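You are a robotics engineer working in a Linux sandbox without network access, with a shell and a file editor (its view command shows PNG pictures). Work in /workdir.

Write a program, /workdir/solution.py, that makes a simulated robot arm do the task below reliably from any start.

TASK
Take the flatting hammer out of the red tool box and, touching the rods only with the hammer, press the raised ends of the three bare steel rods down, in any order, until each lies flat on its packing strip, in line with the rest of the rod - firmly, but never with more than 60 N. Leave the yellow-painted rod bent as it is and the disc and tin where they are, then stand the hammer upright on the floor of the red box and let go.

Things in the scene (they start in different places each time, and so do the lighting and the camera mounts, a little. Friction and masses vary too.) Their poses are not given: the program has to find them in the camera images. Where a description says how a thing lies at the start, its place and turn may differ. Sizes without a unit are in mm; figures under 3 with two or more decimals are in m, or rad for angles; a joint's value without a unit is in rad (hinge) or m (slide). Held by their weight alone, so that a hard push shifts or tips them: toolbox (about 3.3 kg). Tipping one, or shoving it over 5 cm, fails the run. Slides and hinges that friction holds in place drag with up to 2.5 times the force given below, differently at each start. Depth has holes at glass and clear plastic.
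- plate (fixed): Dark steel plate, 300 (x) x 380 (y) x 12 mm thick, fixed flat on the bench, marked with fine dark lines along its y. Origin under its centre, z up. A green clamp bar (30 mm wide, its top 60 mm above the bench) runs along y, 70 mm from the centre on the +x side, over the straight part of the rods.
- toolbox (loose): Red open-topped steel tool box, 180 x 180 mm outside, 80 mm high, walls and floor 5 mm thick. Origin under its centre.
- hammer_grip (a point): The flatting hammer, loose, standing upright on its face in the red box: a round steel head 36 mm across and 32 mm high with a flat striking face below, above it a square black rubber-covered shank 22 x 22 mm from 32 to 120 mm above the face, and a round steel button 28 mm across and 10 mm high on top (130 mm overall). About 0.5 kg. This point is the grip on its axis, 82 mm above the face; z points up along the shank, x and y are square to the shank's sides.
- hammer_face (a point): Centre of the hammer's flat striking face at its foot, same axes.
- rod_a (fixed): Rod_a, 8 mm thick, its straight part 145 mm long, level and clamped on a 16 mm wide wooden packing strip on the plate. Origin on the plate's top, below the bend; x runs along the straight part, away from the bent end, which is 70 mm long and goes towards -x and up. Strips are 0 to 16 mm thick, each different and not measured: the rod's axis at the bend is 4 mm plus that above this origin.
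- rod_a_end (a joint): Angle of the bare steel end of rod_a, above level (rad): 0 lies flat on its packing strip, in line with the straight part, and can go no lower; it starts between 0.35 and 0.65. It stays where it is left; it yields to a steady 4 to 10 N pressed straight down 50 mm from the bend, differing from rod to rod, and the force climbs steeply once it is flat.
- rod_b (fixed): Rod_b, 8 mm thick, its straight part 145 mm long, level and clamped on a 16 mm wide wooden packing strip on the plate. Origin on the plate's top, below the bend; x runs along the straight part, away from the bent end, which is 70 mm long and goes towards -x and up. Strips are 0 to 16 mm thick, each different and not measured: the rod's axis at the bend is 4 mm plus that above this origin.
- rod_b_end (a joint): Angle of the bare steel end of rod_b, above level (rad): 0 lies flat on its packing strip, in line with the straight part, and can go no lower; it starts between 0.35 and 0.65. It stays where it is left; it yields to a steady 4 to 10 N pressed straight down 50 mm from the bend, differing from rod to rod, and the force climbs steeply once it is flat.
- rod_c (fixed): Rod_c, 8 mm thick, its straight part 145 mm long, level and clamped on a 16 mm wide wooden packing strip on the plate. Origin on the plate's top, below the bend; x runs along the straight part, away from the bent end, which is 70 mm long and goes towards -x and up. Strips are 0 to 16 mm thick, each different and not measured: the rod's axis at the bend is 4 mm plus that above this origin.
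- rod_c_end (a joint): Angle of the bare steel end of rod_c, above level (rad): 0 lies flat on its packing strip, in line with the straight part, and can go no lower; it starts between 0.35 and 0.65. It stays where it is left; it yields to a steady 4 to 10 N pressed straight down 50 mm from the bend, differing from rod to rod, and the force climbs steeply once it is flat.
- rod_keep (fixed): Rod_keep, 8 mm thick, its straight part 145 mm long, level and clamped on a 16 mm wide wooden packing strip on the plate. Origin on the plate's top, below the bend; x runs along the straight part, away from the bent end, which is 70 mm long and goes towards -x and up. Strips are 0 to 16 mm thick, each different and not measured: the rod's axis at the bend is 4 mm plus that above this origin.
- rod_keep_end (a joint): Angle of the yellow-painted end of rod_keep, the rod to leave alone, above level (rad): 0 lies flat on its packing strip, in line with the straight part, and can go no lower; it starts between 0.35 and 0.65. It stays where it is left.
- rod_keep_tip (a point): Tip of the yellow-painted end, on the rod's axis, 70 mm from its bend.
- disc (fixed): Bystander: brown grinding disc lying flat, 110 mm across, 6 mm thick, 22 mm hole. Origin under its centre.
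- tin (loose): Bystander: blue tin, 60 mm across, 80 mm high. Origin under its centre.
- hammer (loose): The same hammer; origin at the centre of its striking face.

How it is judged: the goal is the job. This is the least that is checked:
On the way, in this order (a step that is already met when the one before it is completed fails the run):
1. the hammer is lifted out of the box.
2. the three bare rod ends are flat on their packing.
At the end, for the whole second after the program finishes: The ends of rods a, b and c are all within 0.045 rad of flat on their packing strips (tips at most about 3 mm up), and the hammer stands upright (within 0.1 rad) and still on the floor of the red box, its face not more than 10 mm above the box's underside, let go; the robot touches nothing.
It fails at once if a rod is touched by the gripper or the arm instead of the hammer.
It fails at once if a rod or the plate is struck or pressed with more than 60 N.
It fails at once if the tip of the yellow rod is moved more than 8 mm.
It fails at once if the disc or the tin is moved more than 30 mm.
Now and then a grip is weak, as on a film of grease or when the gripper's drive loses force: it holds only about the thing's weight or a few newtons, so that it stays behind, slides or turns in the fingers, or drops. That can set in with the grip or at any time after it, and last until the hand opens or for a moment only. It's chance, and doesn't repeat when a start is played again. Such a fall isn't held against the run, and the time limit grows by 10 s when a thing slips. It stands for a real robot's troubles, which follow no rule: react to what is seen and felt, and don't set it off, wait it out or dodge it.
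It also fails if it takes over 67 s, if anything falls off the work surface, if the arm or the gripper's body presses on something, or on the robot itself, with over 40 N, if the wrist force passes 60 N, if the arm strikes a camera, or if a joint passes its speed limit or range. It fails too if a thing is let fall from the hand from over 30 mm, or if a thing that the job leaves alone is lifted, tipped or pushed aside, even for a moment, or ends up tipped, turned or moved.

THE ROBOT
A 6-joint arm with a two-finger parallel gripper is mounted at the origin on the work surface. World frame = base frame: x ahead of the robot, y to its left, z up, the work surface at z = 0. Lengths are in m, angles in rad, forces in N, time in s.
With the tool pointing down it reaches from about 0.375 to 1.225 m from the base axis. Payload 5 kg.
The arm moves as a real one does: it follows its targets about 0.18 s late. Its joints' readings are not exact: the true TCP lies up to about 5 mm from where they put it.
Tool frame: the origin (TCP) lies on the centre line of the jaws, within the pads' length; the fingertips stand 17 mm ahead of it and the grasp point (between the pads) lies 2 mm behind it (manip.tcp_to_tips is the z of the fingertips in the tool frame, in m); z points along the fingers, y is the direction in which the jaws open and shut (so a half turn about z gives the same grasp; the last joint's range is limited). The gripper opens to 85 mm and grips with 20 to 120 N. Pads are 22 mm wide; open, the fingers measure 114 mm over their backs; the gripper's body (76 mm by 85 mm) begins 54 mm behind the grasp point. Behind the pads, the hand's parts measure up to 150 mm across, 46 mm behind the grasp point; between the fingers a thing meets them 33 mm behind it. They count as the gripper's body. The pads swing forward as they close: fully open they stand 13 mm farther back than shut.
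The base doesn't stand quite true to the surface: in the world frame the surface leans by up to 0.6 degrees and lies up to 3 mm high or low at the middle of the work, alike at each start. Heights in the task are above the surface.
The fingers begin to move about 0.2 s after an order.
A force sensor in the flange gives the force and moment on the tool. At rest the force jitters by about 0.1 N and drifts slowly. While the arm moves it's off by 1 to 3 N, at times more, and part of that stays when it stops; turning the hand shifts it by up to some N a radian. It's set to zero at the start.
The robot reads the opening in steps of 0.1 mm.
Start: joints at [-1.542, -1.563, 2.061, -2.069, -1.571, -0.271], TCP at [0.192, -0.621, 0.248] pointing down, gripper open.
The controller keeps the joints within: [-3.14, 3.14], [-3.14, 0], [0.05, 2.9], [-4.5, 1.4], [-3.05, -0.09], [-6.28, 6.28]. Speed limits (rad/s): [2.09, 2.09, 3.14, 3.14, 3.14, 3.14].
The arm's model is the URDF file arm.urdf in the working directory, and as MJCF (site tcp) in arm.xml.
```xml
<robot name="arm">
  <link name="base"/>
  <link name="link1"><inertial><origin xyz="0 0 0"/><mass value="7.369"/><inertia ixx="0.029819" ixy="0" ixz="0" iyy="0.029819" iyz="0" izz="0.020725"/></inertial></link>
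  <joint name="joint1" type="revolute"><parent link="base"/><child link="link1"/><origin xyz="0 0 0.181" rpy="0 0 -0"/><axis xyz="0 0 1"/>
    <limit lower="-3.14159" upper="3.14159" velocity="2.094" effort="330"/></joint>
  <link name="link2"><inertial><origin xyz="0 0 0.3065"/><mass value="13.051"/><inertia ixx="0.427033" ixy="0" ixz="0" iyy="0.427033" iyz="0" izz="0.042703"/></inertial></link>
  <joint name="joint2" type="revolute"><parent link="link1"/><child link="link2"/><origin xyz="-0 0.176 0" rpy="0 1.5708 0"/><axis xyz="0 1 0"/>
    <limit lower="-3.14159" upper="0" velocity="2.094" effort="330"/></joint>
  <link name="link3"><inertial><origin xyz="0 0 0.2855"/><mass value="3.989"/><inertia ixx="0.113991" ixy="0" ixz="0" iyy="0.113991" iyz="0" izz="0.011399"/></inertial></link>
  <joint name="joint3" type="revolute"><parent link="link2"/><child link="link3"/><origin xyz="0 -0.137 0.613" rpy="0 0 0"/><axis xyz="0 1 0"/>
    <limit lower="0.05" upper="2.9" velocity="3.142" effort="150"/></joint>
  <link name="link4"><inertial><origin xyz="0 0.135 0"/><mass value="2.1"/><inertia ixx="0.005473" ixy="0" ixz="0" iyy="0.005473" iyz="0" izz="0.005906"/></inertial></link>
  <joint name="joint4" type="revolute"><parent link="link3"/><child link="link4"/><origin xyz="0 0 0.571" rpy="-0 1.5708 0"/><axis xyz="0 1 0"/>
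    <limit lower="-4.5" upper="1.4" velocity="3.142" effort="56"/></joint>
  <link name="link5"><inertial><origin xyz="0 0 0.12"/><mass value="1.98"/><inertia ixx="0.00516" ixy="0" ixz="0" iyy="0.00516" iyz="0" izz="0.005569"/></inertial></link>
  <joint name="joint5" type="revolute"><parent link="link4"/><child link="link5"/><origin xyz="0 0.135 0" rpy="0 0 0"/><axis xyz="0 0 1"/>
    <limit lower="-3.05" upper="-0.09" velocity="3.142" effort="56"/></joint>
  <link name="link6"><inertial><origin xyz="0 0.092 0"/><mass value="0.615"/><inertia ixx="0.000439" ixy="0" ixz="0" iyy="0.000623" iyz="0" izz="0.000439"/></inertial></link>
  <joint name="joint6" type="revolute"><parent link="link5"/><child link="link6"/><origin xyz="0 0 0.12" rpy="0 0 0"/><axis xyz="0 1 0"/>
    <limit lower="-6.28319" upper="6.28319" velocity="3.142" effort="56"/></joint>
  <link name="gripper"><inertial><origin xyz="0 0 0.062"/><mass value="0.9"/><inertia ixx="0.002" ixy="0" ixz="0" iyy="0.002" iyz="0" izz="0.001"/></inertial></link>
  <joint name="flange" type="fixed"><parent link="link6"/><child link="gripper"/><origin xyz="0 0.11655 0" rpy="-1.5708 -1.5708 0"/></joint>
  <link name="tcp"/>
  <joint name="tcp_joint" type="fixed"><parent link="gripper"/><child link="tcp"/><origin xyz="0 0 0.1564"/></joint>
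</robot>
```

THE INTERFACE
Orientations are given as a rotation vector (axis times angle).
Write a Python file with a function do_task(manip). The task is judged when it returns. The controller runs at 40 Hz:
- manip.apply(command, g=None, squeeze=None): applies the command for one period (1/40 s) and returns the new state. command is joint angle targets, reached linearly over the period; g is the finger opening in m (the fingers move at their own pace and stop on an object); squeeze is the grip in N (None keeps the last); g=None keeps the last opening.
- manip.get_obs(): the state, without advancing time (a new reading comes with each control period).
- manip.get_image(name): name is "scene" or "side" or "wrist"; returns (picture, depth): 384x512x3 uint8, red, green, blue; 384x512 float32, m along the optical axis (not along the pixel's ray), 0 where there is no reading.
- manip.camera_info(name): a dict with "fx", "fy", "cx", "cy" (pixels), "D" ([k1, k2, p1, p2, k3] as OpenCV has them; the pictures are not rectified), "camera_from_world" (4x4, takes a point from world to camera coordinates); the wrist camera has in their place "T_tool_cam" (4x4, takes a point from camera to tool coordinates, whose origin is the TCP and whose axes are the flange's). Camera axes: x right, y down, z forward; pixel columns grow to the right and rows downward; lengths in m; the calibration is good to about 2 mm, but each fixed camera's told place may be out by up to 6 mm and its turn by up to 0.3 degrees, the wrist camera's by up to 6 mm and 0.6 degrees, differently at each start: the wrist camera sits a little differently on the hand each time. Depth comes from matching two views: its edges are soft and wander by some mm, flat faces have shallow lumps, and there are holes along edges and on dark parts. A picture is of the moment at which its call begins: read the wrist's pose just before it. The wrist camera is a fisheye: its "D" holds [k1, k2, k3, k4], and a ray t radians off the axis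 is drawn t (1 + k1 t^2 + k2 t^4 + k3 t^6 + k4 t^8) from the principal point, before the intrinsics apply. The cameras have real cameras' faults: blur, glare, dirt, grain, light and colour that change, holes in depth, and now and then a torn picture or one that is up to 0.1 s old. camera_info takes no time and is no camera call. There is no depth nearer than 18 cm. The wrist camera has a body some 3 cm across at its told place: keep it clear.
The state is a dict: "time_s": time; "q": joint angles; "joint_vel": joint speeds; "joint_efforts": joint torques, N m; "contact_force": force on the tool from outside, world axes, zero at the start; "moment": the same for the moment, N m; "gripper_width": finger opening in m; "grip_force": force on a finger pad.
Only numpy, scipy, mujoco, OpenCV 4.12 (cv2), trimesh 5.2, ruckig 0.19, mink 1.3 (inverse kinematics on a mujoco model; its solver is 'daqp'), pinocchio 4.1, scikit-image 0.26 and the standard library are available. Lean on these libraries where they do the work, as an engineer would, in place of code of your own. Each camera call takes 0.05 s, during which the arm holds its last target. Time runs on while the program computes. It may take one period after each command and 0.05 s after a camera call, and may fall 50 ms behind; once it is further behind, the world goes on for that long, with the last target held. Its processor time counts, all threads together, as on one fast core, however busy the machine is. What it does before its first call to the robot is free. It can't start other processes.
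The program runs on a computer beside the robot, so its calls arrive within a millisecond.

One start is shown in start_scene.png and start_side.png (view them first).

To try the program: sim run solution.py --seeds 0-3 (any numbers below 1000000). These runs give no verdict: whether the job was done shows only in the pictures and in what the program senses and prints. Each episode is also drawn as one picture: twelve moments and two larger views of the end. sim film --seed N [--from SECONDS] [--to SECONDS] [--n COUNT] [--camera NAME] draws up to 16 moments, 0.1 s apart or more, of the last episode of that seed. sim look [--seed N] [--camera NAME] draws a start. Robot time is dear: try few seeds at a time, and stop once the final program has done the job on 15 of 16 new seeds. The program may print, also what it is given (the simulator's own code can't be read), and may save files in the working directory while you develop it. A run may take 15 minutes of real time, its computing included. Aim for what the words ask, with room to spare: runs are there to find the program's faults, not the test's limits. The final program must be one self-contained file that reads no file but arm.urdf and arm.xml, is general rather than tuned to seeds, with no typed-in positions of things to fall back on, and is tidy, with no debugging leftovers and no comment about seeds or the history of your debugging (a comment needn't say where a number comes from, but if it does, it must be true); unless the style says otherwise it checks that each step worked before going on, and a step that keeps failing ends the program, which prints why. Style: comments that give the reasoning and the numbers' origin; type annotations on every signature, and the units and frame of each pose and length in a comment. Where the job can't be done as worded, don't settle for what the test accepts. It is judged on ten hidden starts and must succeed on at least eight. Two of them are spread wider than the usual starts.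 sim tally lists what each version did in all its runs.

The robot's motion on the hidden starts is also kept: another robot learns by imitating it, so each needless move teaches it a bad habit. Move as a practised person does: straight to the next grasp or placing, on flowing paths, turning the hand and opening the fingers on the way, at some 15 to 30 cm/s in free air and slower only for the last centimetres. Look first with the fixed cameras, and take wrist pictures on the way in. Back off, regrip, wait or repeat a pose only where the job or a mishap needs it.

View /workdir/start_scene.png

View /workdir/start_side.png

```bash
cd /workdir; ls -la; cat arm.xml; sim --help; sim run --help; sim look --help; nproc; python -V
```

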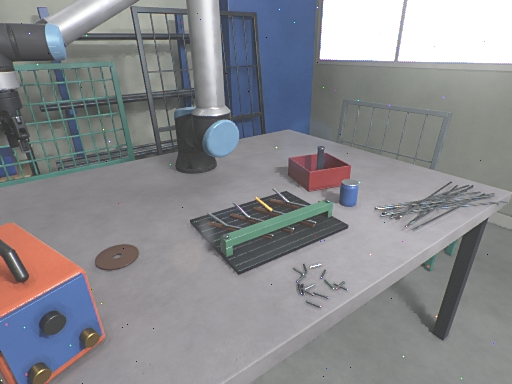

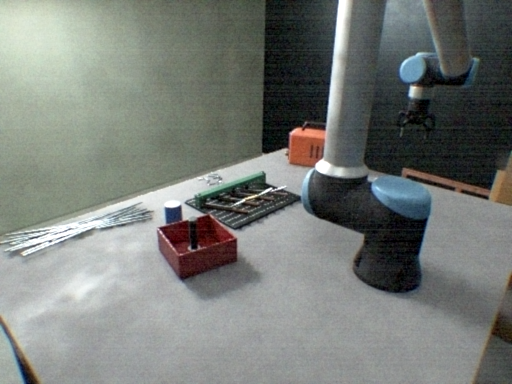

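```text
total 560
drwxr-xr-x  3 agent agent   4096 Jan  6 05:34 .
drwxr-xr-x 23 root  root    4096 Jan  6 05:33 ..
-rw-r--r--  1 agent agent   2861 Jan  1  1970 arm.urdf
-rw-r--r--  1 agent agent   1916 Jan  1  1970 arm.xml
drwxr-xr-x  2 agent agent   4096 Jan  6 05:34 pics
-rw-r--r--  1 agent agent 252124 Jan  1  1970 start_scene.png
-rw-r--r--  1 agent agent 298732 Jan  1  1970 start_side.png
<mujoco model="arm">
  <compiler angle="radian" eulerseq="XYZ"/>
  <worldbody>
    <body name="link1" pos="0 0 0.181" euler="0 0 -0">
      <joint name="joint1" axis="0 0 1" range="-3.14159 3.14159" armature="7.38"/>
      <inertial pos="0 0 0" mass="7.369" fullinertia="0.029819 0.029819 0.020725 0 0 0"/>
      <body name="link2" pos="-0 0.176 0" euler="0 1.5708 0">
        <joint name="joint2" axis="0 1 0" range="-3.14159 0" armature="7.38"/>
        <inertial pos="0 0 0.3065" mass="13.051" fullinertia="0.427033 0.427033 0.042703 0 0 0"/>
        <body name="link3" pos="0 -0.137 0.613" euler="0 0 0">
          <joint name="joint3" axis="0 1 0" range="0.05 2.9" armature="2.77"/>
          <inertial pos="0 0 0.2855" mass="3.989" fullinertia="0.113991 0.113991 0.011399 0 0 0"/>
          <body name="link4" pos="0 0 0.571" euler="-0 1.5708 0">
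            <joint name="joint4" axis="0 1 0" range="-4.5 1.4" armature="0.847"/>
            <inertial pos="0 0.135 0" mass="2.1" fullinertia="0.005473 0.005473 0.005906 0 0 0"/>
            <body name="link5" pos="0 0.135 0" euler="0 0 0">
              <joint name="joint5" axis="0 0 1" range="-3.05 -0.09" armature="0.839"/>
              <inertial pos="0 0 0.12" mass="1.98" fullinertia="0.00516 0.00516 0.005569 0 0 0"/>
              <body name="link6" pos="0 0 0.12" euler="0 0 0">
                <joint name="joint6" axis="0 1 0" range="-6.28319 6.28319" armature="0.833"/>
                <inertial pos="0 0.092 0" mass="0.615" fullinertia="0.000439 0.000623 0.000439 0 0 0"/>
                <body name="gripper" pos="0 0.11655 0" euler="-1.5708 -1.5708 0">
                  <inertial pos="0 0 0.062" mass="0.9" diaginertia="0.002 0.002 0.001"/>
                  <site name="tcp" pos="0 0 0.1564"/>
                </body>
              </body>
            </body>
          </body>
        </body>
      </body>
    </body>
  </worldbody>
</mujoco>usage: sim [-h] {run,look,film,tally} ...

positional arguments:
  {run,look,film,tally}

options:
  -h, --help            show this help message and exit
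usage: sim run [-h] [--seeds SEEDS] [--film] program

positional arguments:
  program

options:
  -h, --help     show this help message and exit
  --seeds SEEDS
  --film
usage: sim look [-h] [--seed SEED] [--camera CAMERA]

options:
  -h, --help       show this help message and exit
  --seed SEED
  --camera CAMERA
4
Python 3.13.15
```

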